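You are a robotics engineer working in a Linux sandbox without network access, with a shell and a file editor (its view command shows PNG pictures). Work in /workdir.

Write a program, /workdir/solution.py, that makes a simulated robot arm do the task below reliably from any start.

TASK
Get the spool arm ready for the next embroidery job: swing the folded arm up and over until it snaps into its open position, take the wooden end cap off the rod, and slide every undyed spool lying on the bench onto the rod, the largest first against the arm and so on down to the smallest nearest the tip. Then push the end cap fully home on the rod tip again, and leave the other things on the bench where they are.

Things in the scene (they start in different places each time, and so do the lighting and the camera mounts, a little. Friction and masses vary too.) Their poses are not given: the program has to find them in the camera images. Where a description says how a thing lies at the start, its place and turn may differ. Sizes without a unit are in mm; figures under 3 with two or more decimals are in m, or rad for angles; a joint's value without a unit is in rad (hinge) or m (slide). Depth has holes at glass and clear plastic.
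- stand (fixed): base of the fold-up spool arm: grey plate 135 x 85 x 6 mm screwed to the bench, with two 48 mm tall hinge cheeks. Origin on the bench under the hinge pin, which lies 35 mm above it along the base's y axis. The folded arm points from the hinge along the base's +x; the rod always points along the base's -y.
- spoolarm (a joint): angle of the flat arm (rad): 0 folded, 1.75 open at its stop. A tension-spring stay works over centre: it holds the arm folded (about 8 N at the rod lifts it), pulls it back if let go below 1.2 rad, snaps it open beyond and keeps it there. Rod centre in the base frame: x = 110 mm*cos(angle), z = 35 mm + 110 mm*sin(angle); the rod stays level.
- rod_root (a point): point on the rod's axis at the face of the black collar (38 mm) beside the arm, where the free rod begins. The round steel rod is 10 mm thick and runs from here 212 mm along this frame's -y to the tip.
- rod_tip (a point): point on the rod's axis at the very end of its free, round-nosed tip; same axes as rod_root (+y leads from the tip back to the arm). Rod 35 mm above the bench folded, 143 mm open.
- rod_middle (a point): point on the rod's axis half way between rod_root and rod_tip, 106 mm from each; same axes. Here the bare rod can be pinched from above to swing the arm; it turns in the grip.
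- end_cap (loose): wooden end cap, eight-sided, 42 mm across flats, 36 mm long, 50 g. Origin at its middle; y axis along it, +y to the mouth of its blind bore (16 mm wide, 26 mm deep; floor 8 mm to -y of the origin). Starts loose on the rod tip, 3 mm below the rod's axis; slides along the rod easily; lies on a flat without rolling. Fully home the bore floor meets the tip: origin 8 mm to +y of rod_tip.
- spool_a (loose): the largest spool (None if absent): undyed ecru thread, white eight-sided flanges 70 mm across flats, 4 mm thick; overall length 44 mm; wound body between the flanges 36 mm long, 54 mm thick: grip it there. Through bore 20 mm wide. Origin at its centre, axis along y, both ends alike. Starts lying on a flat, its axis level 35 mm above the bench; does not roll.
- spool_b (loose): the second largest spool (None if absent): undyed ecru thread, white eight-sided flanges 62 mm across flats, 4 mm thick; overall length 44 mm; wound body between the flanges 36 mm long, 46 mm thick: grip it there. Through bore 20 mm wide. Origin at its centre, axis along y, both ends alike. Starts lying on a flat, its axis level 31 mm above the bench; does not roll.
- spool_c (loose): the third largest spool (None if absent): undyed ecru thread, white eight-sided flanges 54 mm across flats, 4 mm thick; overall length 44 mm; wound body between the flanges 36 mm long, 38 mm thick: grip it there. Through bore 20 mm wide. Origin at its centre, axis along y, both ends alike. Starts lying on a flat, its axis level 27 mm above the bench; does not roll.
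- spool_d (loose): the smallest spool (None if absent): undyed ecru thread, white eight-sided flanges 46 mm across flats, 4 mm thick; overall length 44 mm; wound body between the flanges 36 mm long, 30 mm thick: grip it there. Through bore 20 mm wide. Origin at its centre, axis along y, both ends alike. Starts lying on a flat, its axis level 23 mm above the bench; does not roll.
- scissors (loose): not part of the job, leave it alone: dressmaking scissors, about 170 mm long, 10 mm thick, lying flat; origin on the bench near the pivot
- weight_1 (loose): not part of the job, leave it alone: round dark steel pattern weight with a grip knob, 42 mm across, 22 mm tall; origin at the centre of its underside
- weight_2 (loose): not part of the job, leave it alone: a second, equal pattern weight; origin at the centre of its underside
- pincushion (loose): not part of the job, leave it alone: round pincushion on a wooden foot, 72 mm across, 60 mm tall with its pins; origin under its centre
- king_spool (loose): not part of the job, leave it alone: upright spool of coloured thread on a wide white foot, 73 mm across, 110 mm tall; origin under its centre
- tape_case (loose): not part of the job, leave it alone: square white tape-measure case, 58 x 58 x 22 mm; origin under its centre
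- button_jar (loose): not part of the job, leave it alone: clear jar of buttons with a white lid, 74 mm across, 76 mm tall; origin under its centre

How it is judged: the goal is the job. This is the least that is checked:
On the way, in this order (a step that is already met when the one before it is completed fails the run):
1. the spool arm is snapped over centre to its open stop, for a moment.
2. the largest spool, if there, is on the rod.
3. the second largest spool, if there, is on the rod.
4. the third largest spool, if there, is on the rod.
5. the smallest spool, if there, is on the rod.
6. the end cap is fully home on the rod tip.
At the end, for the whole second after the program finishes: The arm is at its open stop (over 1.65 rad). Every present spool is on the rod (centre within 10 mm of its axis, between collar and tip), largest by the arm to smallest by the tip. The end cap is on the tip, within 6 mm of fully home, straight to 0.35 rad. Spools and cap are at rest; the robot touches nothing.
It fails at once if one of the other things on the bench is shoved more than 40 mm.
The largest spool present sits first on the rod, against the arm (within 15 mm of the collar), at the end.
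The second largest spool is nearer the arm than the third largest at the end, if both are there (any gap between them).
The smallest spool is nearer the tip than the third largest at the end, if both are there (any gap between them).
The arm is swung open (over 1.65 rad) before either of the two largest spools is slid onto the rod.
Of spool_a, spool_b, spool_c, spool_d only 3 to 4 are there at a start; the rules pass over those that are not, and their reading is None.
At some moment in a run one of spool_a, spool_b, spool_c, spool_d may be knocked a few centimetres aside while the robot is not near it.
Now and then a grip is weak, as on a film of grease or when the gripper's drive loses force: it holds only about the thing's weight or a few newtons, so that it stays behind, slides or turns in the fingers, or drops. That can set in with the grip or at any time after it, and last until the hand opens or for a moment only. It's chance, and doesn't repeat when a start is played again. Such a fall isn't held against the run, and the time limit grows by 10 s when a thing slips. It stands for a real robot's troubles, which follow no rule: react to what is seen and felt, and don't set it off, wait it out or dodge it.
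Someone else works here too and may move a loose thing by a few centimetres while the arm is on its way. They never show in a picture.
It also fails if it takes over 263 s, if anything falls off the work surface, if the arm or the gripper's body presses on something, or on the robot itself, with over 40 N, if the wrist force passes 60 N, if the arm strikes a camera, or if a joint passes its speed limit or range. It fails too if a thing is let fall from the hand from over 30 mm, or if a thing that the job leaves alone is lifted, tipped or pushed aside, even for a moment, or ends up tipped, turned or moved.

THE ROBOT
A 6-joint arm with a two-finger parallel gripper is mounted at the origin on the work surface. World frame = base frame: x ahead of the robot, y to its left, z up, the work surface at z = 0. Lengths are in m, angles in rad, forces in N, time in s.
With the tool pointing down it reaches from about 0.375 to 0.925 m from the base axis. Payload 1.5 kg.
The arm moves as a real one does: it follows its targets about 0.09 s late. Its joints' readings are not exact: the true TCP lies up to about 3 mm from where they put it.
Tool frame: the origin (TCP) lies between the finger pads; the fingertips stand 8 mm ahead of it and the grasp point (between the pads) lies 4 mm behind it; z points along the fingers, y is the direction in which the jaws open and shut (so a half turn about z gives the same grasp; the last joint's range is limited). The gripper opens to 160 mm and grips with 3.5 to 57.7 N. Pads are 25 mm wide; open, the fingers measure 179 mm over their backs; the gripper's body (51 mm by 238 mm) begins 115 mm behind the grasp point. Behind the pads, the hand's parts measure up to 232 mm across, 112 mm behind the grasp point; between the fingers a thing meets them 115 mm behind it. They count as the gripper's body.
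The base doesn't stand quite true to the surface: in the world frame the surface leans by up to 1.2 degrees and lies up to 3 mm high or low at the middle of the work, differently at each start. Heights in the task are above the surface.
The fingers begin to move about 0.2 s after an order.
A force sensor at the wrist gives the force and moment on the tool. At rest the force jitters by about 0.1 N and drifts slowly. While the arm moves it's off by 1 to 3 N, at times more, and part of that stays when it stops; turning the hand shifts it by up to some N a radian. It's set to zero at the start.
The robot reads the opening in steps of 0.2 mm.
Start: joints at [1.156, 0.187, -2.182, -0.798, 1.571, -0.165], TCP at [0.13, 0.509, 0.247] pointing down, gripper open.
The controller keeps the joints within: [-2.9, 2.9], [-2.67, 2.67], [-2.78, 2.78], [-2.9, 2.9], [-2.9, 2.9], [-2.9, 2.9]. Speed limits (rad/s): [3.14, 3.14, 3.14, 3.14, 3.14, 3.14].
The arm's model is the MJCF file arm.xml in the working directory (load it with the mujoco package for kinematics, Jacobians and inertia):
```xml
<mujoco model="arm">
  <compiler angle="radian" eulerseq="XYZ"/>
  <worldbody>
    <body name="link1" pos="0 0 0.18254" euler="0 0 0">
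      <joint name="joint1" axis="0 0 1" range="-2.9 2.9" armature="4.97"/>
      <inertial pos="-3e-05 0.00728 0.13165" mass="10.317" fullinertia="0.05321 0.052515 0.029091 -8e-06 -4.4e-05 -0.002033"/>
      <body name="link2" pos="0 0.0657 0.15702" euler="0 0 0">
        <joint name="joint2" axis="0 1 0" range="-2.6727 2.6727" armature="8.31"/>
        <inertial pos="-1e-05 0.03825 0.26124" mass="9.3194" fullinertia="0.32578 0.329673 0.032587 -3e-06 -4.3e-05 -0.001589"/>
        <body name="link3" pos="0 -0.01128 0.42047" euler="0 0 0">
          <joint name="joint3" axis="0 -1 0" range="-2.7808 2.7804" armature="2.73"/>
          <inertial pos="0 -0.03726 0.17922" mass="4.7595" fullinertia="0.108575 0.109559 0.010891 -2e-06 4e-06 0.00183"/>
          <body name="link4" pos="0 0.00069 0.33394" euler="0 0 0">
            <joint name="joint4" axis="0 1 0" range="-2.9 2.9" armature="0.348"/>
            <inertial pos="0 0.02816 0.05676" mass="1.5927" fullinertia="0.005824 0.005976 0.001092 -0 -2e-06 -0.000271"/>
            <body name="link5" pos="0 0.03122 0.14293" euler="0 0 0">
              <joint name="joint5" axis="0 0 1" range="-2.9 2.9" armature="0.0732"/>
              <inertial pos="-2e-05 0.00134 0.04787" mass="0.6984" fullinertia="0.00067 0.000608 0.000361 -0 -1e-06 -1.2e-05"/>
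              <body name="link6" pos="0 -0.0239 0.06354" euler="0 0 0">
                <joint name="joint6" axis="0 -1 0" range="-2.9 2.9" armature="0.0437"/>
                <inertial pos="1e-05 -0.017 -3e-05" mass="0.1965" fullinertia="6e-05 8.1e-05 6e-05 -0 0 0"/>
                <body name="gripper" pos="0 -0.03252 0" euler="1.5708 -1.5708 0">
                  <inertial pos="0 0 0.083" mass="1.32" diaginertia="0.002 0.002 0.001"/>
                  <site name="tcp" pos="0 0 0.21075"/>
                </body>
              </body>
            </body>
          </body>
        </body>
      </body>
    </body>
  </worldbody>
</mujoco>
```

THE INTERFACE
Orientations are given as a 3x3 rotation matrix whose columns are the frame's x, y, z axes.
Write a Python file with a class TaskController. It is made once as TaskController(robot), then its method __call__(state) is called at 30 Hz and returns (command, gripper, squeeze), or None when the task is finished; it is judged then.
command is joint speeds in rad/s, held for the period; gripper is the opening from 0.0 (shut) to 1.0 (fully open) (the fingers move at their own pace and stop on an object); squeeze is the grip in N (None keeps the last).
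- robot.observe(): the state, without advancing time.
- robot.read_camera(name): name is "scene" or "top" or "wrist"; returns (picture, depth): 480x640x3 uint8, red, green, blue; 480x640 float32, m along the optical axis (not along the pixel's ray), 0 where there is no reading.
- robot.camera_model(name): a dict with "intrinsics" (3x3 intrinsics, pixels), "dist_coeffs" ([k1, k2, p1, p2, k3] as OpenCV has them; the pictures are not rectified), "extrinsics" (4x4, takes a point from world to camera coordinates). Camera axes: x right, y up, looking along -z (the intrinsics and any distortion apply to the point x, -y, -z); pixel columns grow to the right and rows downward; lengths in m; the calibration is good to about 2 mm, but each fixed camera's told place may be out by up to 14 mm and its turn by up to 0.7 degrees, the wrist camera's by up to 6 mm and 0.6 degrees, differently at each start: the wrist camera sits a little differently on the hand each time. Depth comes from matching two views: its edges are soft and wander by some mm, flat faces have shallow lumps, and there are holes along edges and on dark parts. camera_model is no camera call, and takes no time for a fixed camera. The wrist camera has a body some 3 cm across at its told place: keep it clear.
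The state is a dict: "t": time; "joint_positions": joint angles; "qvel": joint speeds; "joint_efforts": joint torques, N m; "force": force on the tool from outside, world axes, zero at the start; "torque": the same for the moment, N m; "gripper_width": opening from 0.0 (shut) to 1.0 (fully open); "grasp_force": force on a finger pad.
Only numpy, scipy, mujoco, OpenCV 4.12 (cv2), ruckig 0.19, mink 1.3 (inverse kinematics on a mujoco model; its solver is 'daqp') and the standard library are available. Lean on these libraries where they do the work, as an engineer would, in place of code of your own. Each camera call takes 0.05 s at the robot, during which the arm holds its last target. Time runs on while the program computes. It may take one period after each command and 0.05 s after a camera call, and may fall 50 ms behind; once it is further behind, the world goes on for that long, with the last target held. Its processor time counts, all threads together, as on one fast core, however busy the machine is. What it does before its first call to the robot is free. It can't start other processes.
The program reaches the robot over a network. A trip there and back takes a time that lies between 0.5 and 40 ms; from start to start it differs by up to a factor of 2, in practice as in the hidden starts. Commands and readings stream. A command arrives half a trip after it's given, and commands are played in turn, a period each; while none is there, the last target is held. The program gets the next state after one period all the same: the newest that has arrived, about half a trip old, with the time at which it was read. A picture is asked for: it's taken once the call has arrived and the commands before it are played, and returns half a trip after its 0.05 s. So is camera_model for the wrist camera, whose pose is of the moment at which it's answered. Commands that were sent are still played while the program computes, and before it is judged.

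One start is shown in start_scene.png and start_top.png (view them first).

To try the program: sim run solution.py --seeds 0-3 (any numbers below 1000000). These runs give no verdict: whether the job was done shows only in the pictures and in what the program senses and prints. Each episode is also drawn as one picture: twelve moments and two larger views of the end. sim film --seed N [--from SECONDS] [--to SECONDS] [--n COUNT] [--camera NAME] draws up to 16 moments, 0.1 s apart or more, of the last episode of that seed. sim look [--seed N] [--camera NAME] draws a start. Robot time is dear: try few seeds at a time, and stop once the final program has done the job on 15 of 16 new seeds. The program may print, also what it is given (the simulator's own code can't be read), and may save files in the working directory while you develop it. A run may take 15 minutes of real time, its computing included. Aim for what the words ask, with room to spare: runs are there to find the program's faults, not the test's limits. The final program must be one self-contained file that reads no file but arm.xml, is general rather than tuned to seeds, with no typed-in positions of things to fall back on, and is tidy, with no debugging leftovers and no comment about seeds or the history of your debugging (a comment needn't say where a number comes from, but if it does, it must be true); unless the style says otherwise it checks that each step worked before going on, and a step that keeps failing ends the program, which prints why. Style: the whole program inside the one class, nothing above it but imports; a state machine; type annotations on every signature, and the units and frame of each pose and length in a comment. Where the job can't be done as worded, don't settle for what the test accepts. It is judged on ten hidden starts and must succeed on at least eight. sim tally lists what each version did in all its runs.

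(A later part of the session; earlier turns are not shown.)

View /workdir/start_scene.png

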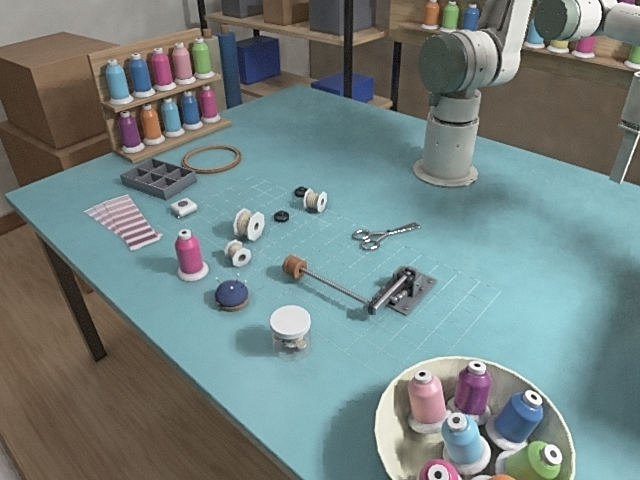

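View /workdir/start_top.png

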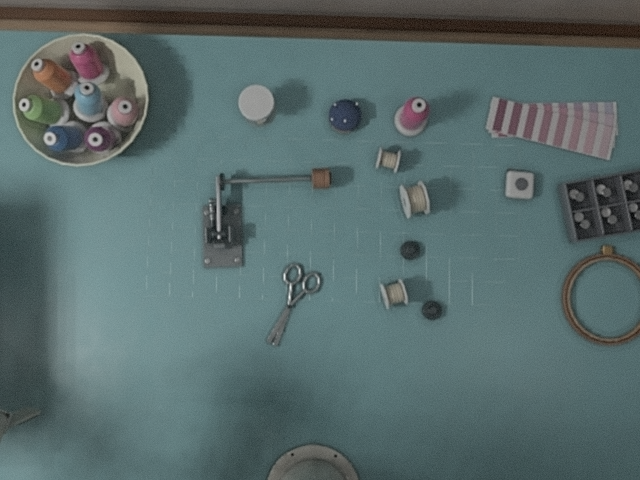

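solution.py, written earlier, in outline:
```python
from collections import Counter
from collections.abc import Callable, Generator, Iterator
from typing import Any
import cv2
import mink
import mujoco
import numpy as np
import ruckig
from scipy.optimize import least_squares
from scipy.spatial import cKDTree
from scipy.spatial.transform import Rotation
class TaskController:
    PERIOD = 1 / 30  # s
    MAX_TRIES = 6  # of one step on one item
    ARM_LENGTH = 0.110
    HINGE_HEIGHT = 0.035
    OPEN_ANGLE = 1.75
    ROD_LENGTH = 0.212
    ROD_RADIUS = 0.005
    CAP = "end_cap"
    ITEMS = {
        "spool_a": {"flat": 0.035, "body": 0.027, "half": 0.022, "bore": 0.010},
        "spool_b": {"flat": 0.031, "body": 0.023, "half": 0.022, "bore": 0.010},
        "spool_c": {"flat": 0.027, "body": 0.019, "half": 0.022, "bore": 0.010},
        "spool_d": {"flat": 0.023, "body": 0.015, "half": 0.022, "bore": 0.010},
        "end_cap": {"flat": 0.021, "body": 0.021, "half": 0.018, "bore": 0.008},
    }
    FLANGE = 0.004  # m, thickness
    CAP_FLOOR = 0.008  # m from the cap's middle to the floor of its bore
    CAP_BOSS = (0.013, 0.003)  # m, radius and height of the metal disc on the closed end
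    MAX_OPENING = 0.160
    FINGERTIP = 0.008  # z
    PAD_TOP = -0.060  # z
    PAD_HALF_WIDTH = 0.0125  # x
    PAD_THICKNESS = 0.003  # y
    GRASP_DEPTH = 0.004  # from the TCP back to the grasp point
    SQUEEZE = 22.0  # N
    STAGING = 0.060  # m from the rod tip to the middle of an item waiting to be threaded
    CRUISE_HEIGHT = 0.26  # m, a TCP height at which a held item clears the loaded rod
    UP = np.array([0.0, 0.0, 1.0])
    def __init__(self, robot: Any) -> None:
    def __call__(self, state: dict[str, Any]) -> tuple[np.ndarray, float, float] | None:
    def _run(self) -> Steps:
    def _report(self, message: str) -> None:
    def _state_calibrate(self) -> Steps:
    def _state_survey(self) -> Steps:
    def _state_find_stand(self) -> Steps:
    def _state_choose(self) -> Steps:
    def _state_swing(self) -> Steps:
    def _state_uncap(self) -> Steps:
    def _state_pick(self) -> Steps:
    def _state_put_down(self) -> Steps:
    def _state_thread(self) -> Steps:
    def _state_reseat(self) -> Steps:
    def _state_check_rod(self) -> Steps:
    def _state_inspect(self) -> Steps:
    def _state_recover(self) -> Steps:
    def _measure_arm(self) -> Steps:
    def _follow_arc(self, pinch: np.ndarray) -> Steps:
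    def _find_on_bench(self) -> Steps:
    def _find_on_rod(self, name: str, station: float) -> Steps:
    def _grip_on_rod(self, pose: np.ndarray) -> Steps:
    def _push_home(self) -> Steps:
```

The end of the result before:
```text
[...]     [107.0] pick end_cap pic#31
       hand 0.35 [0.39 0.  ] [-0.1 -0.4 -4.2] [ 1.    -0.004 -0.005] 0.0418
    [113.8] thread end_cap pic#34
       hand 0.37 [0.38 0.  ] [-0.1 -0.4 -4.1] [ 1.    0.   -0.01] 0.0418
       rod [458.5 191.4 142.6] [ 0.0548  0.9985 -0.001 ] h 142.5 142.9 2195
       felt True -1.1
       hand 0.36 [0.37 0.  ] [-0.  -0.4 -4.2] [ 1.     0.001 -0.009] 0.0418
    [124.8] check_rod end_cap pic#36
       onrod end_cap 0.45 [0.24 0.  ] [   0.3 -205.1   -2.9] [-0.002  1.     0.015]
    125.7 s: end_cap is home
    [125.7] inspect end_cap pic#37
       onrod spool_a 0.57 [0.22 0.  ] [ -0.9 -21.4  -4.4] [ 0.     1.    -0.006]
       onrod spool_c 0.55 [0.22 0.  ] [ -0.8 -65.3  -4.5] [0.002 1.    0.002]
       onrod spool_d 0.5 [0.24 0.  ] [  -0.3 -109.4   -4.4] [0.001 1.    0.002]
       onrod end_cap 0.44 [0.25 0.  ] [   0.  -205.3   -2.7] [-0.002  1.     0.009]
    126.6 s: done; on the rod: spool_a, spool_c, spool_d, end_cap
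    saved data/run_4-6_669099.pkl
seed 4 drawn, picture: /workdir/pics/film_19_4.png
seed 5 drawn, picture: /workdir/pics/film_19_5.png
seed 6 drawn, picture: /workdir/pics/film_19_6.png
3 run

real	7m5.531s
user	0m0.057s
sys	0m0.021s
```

```bash
cd /workdir; cat > dev/rp.py <<'E'
import pickle,numpy as np,glob,sys,time,cv2
sys.path.insert(0,'.')
from solution import TaskController as TC
np.set_printoptions(precision=4,suppress=True,linewidth=170)
def load(tag):
    f=glob.glob(f'data/run_*{tag}.pkl')[0]; tr,cams=pickle.load(open(f,'rb')); rec=[]
    for g in sorted(glob.glob(f+'.*')): rec+=pickle.load(open(g,'rb'))
    return tr,cams,rec
def at(run,i):
    tr,cams,rec=run; n,(im,d),st,snap,cur=rec[i]
    class R:
        def read_camera(s,_): return im,d.astype('f4')/10000
        def observe(s): return st
    c=TC(R()); c.__dict__.update(snap); c.cameras=cams; c.state=st; c.verbose=2
    return c,c._view(n)
def sheet(run,idx,out='m.png',cols=3):
    a=[run[2][i][1][0][...,::-1].copy() for i in idx]
    for i,x in zip(idx,a): cv2.putText(x,f"{i} {run[2][i][4][7:]} {run[2][i][2]['t']:.1f}",(5,470),0,.7,(0,255,255),2)
    while len(a)%cols: a.append(a[0]*0)
    cv2.imwrite(out,np.vstack([np.hstack(a[i:i+cols]) for i in range(0,len(a),cols)]))
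def peaks(run,th=7):
    tr=run[0]; F=np.array([np.linalg.norm(x[0]['force']) for x in tr]); i=0
    while i<len(F):
        if F[i]>th:
            j=i
            while j<len(F) and F[j]>th: j+=1
            k=i+F[i:j].argmax(); print(f"  {tr[k][0]['t']:.1f} {tr[k][3][7:]} {tr[k][4]} {tr[k][0]['force'].round(1)} dur {(j-i)/30:.1f}"); i=j
        i+=1
E
cd /workdir; python - <<'E'
import sys; sys.path.insert(0,'dev')
from rp import *
r=load('447335'); sheet(r,[31,32,33,34,35,36])
c,v=at(r,36); print(c.poses[c.item]); print(c._detect(v,c.poses[c.item][:3,3],.075).keys())
peaks(r); print(); peaks(load('669099'))
E
```

View /workdir/m.png

```text
[[-0.9963 -0.0833 -0.0228  0.6627]
 [ 0.0833 -0.9965  0.002   0.0271]
 [-0.0229  0.0001  0.9997  0.0233]
 [ 0.      0.      0.      1.    ]]
   try spool_d 0.62 [0.28 0.14] [0.663  0.0236 0.0237] [-0.08 -1.    0.02] True
dict_keys([])
  25.4 swing end_cap [ 5.6 -0.5 -9.8] dur 1.7
  26.9 swing end_cap [ 5.8  0.4 -5.9] dur 0.2
  27.1 swing end_cap [ 5.7  0.6 -4.7] dur 0.0
  27.3 swing end_cap [ 5.4  1.2 -4.9] dur 0.0
  27.3 swing end_cap [ 5.7  1.8 -4.2] dur 0.0
  27.4 swing end_cap [ 5.7  1.1 -4.4] dur 0.0
  27.5 swing end_cap [ 5.8  1.9 -3.8] dur 0.0
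  28.7 swing end_cap [3.7 2.2 6.5] dur 0.3

  25.5 swing end_cap [  5.3  -0.2 -10.1] dur 1.5
  26.9 swing end_cap [ 5.2  0.8 -6.5] dur 0.3
  27.1 swing end_cap [ 5.8  1.6 -6.1] dur 0.1
  27.4 swing end_cap [ 4.8  2.1 -5.1] dur 0.0
  28.8 swing end_cap [3.5 3.7 6.2] dur 0.2
  29.7 swing end_cap [-1.7  6.4 -3.6] dur 0.0
  29.7 swing end_cap [-2.3  5.9 -3.8] dur 0.0
  30.2 swing end_cap [  6.8   6.8 -15.2] dur 0.8
```

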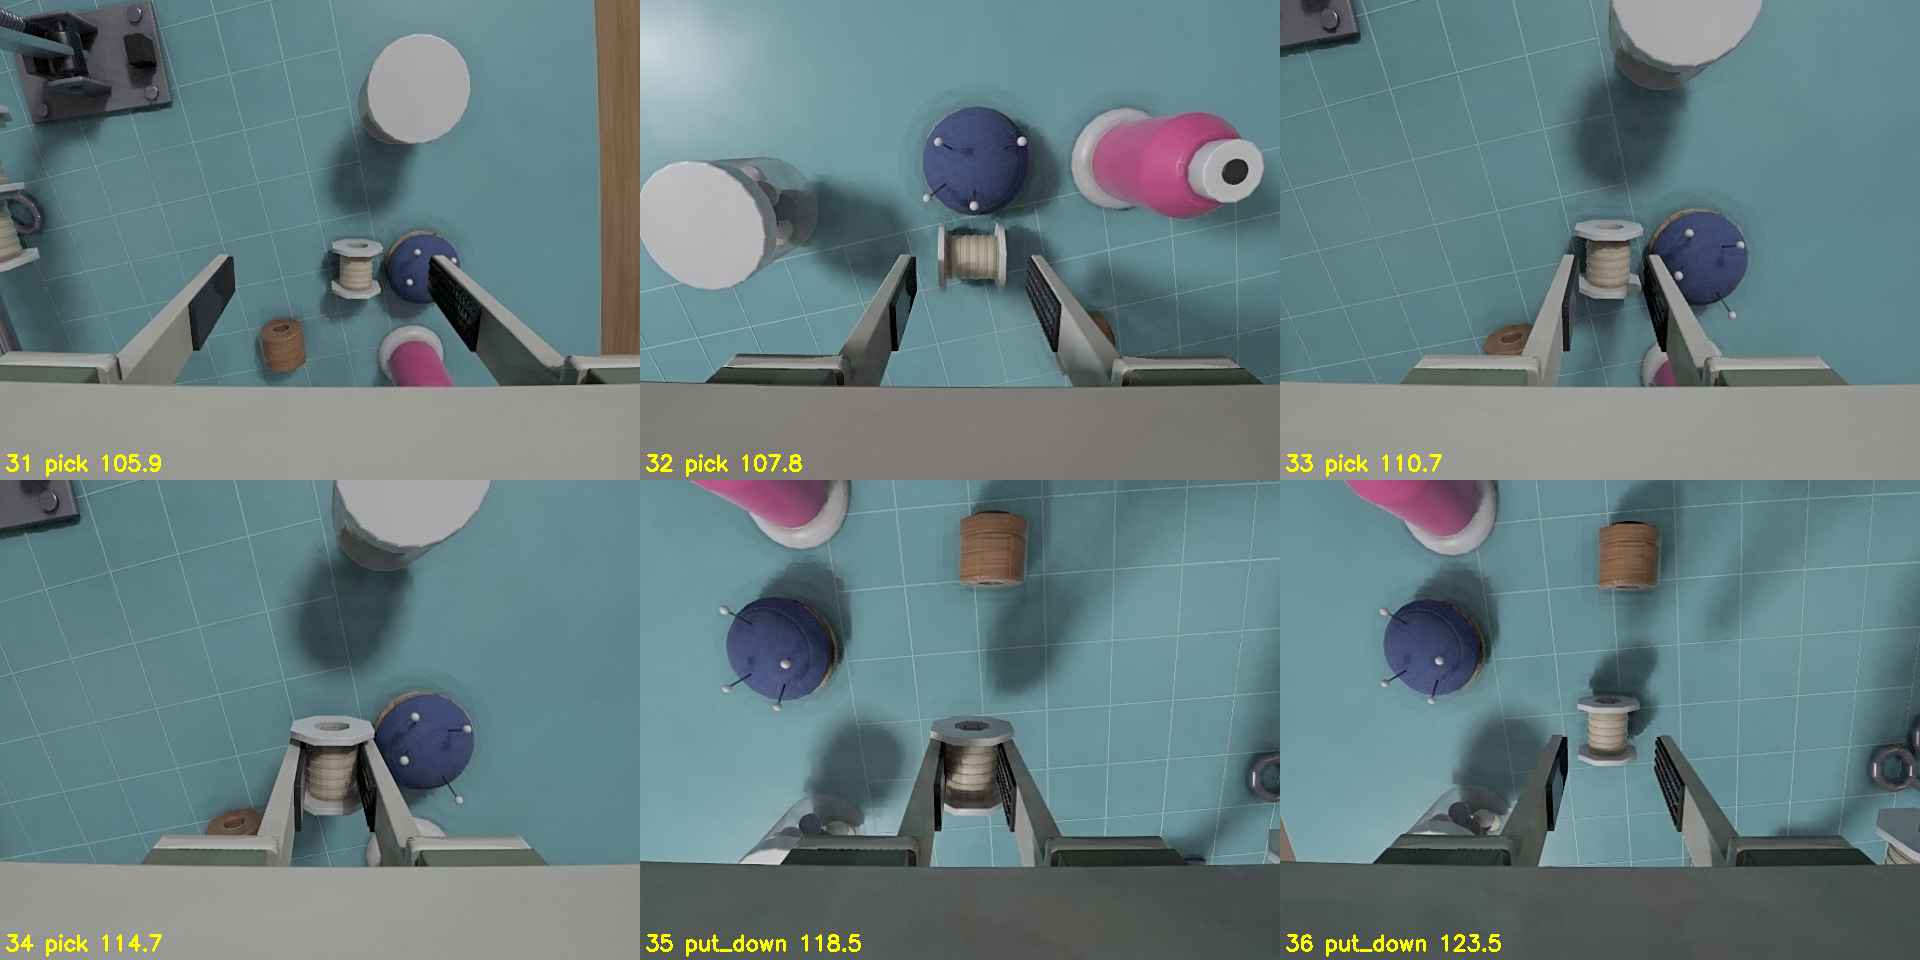

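```bash
cd /workdir; python - <<'E'
import sys; sys.path.insert(0,'dev')
from rp import *
r=load('669099'); c,v=at(r,10)
for x in r[0]:
    st=x[0]
    if 24.6<st['t']<31.6 and round(st['t']*30)%4==0:
        p=c._transform(np.linalg.inv(c.hinge),c._forward(st['joint_positions'])[:3,3]+[0,0,.009]); c.state=st
        print(f"{st['t']:.2f} ang {np.arctan2(p[2],p[0]):.3f} r {np.hypot(p[0],p[2])*1000:.1f} y {p[1]*1000:.1f}",(c.hinge[:3,:3].T@c._force()).round(1),round(c._width()*1000,1),round(st['grasp_force'],1))
E
```

```text
24.66 ang -0.000 r 110.3 y -106.7 [-0.2 -0.2 -0.2] 33.9 0.0
24.79 ang -0.001 r 110.2 y -106.7 [-0.7 -0.3 -0.2] 27.1 0.0
24.93 ang -0.001 r 110.6 y -106.7 [ 3.1 -0.1 -3.2] 9.7 21.8
25.06 ang -0.000 r 110.6 y -106.7 [ 3.5  0.3 -4.6] 9.7 22.0
25.19 ang -0.001 r 110.5 y -106.7 [ 3.3  0.2 -3.8] 9.7 22.0
25.32 ang 0.002 r 110.5 y -106.7 [ 5.3  0.3 -7.8] 9.7 22.0
25.46 ang 0.016 r 110.5 y -106.7 [ 5.1  0.4 -8.7] 9.7 22.0
25.59 ang 0.041 r 110.5 y -106.7 [ 5.1 -0.1 -9.8] 9.7 22.0
25.73 ang 0.077 r 110.5 y -106.7 [ 4.7  0.2 -9.6] 9.7 22.0
25.86 ang 0.124 r 110.5 y -106.6 [ 5.   0.3 -8.9] 9.7 22.0
25.99 ang 0.179 r 110.6 y -106.6 [ 4.5 -0.2 -8.2] 9.7 22.0
26.12 ang 0.235 r 110.7 y -106.6 [ 4.6  0.1 -8.6] 9.7 22.0
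26.26 ang 0.290 r 110.7 y -106.5 [ 5.  -0.2 -7.6] 9.7 22.0
26.39 ang 0.344 r 110.8 y -106.5 [ 4.5  0.5 -8.5] 9.7 22.0
26.52 ang 0.398 r 111.0 y -106.4 [ 5.1  0.5 -7.8] 9.7 22.0
26.66 ang 0.452 r 111.2 y -106.4 [ 4.3  0.8 -6.4] 9.7 22.0
26.79 ang 0.505 r 111.4 y -106.3 [ 4.1  1.3 -4.8] 9.7 22.0
26.93 ang 0.559 r 111.6 y -106.3 [ 4.3  1.  -5.9] 9.7 22.0
27.06 ang 0.612 r 111.8 y -106.3 [ 5.   1.7 -5.7] 9.7 22.0
27.19 ang 0.665 r 112.0 y -106.2 [ 4.9  1.6 -5.1] 9.7 22.0
27.32 ang 0.718 r 112.3 y -106.2 [ 4.2  1.5 -3.9] 9.7 22.0
27.46 ang 0.771 r 112.5 y -106.1 [ 4.1  2.1 -4. ] 9.7 22.0
27.59 ang 0.823 r 112.8 y -106.1 [ 4.5  2.3 -3.3] 9.7 22.0
27.73 ang 0.875 r 113.2 y -106.1 [ 3.6  2.2 -2.9] 9.7 22.0
27.86 ang 0.928 r 113.4 y -106.0 [ 4.2  2.2 -2.1] 9.7 22.0
27.99 ang 0.979 r 113.7 y -105.9 [ 4.7  1.7 -0.7] 9.7 22.0
28.12 ang 1.031 r 114.0 y -105.9 [ 3.7  2.6 -0.3] 9.7 22.0
28.26 ang 1.082 r 114.3 y -105.9 [4.4 3.4 1. ] 9.7 22.0
28.39 ang 1.134 r 114.6 y -105.8 [4.  2.4 1.5] 9.7 22.0
28.52 ang 1.185 r 115.0 y -105.8 [3.4 3.3 3.9] 9.7 22.0
28.66 ang 1.238 r 115.2 y -105.7 [3.1 3.5 3.8] 9.7 22.0
28.79 ang 1.291 r 115.4 y -105.7 [3.2 3.9 6.2] 9.7 22.0
28.93 ang 1.348 r 115.2 y -105.7 [1.2 4.2 5. ] 9.7 22.0
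29.06 ang 1.406 r 114.9 y -105.7 [0.8 4.3 4.3] 9.7 22.0
29.19 ang 1.465 r 114.6 y -105.6 [0.1 4.5 3.7] 9.7 22.0
29.32 ang 1.523 r 114.3 y -105.6 [-0.9  5.6  2. ] 9.7 22.0
29.46 ang 1.584 r 113.9 y -105.6 [-1.3  5.8  0.8] 9.7 22.0
29.59 ang 1.645 r 113.6 y -105.5 [-1.3  5.9 -2. ] 9.7 22.0
29.73 ang 1.693 r 113.4 y -105.5 [-2.5  5.7 -3.9] 9.7 22.0
29.86 ang 1.724 r 113.6 y -105.5 [-2.6  5.8 -3.5] 9.7 22.0
29.99 ang 1.743 r 113.7 y -105.5 [ 0.8  6.5 -7.1] 9.7 22.0
30.12 ang 1.744 r 113.7 y -105.5 [  6.5   6.9 -14.3] 9.7 22.0
30.26 ang 1.744 r 113.7 y -105.5 [  5.4   6.8 -13. ] 9.7 22.0
30.39 ang 1.744 r 113.7 y -105.5 [  5.4   6.7 -13.2] 9.7 22.0
30.52 ang 1.743 r 113.7 y -105.5 [  5.4   6.7 -13.1] 9.7 22.0
30.66 ang 1.726 r 114.8 y -108.5 [ 1.1  0.7 -0.2] 22.2 0.0
30.79 ang 1.726 r 114.9 y -107.7 [-0.1  0.2 -0.2] 45.9 0.0
30.93 ang 1.722 r 115.1 y -107.4 [-0.4 -0.5  0. ] 49.7 0.0
31.06 ang 1.716 r 115.4 y -107.1 [-0.6  0.   0.1] 49.9 0.0
31.19 ang 1.714 r 115.5 y -106.9 [-0.7  0.1 -0.2] 49.9 0.0
31.32 ang 1.724 r 117.7 y -107.0 [-0.8  0.3 -1.6] 49.9 0.0
31.46 ang 1.706 r 133.0 y -106.8 [-1.  -0.4 -0.5] 49.9 0.0
31.59 ang 1.676 r 154.1 y -106.4 [-1.5 -1.1 -0.6] 49.9 0.0
```

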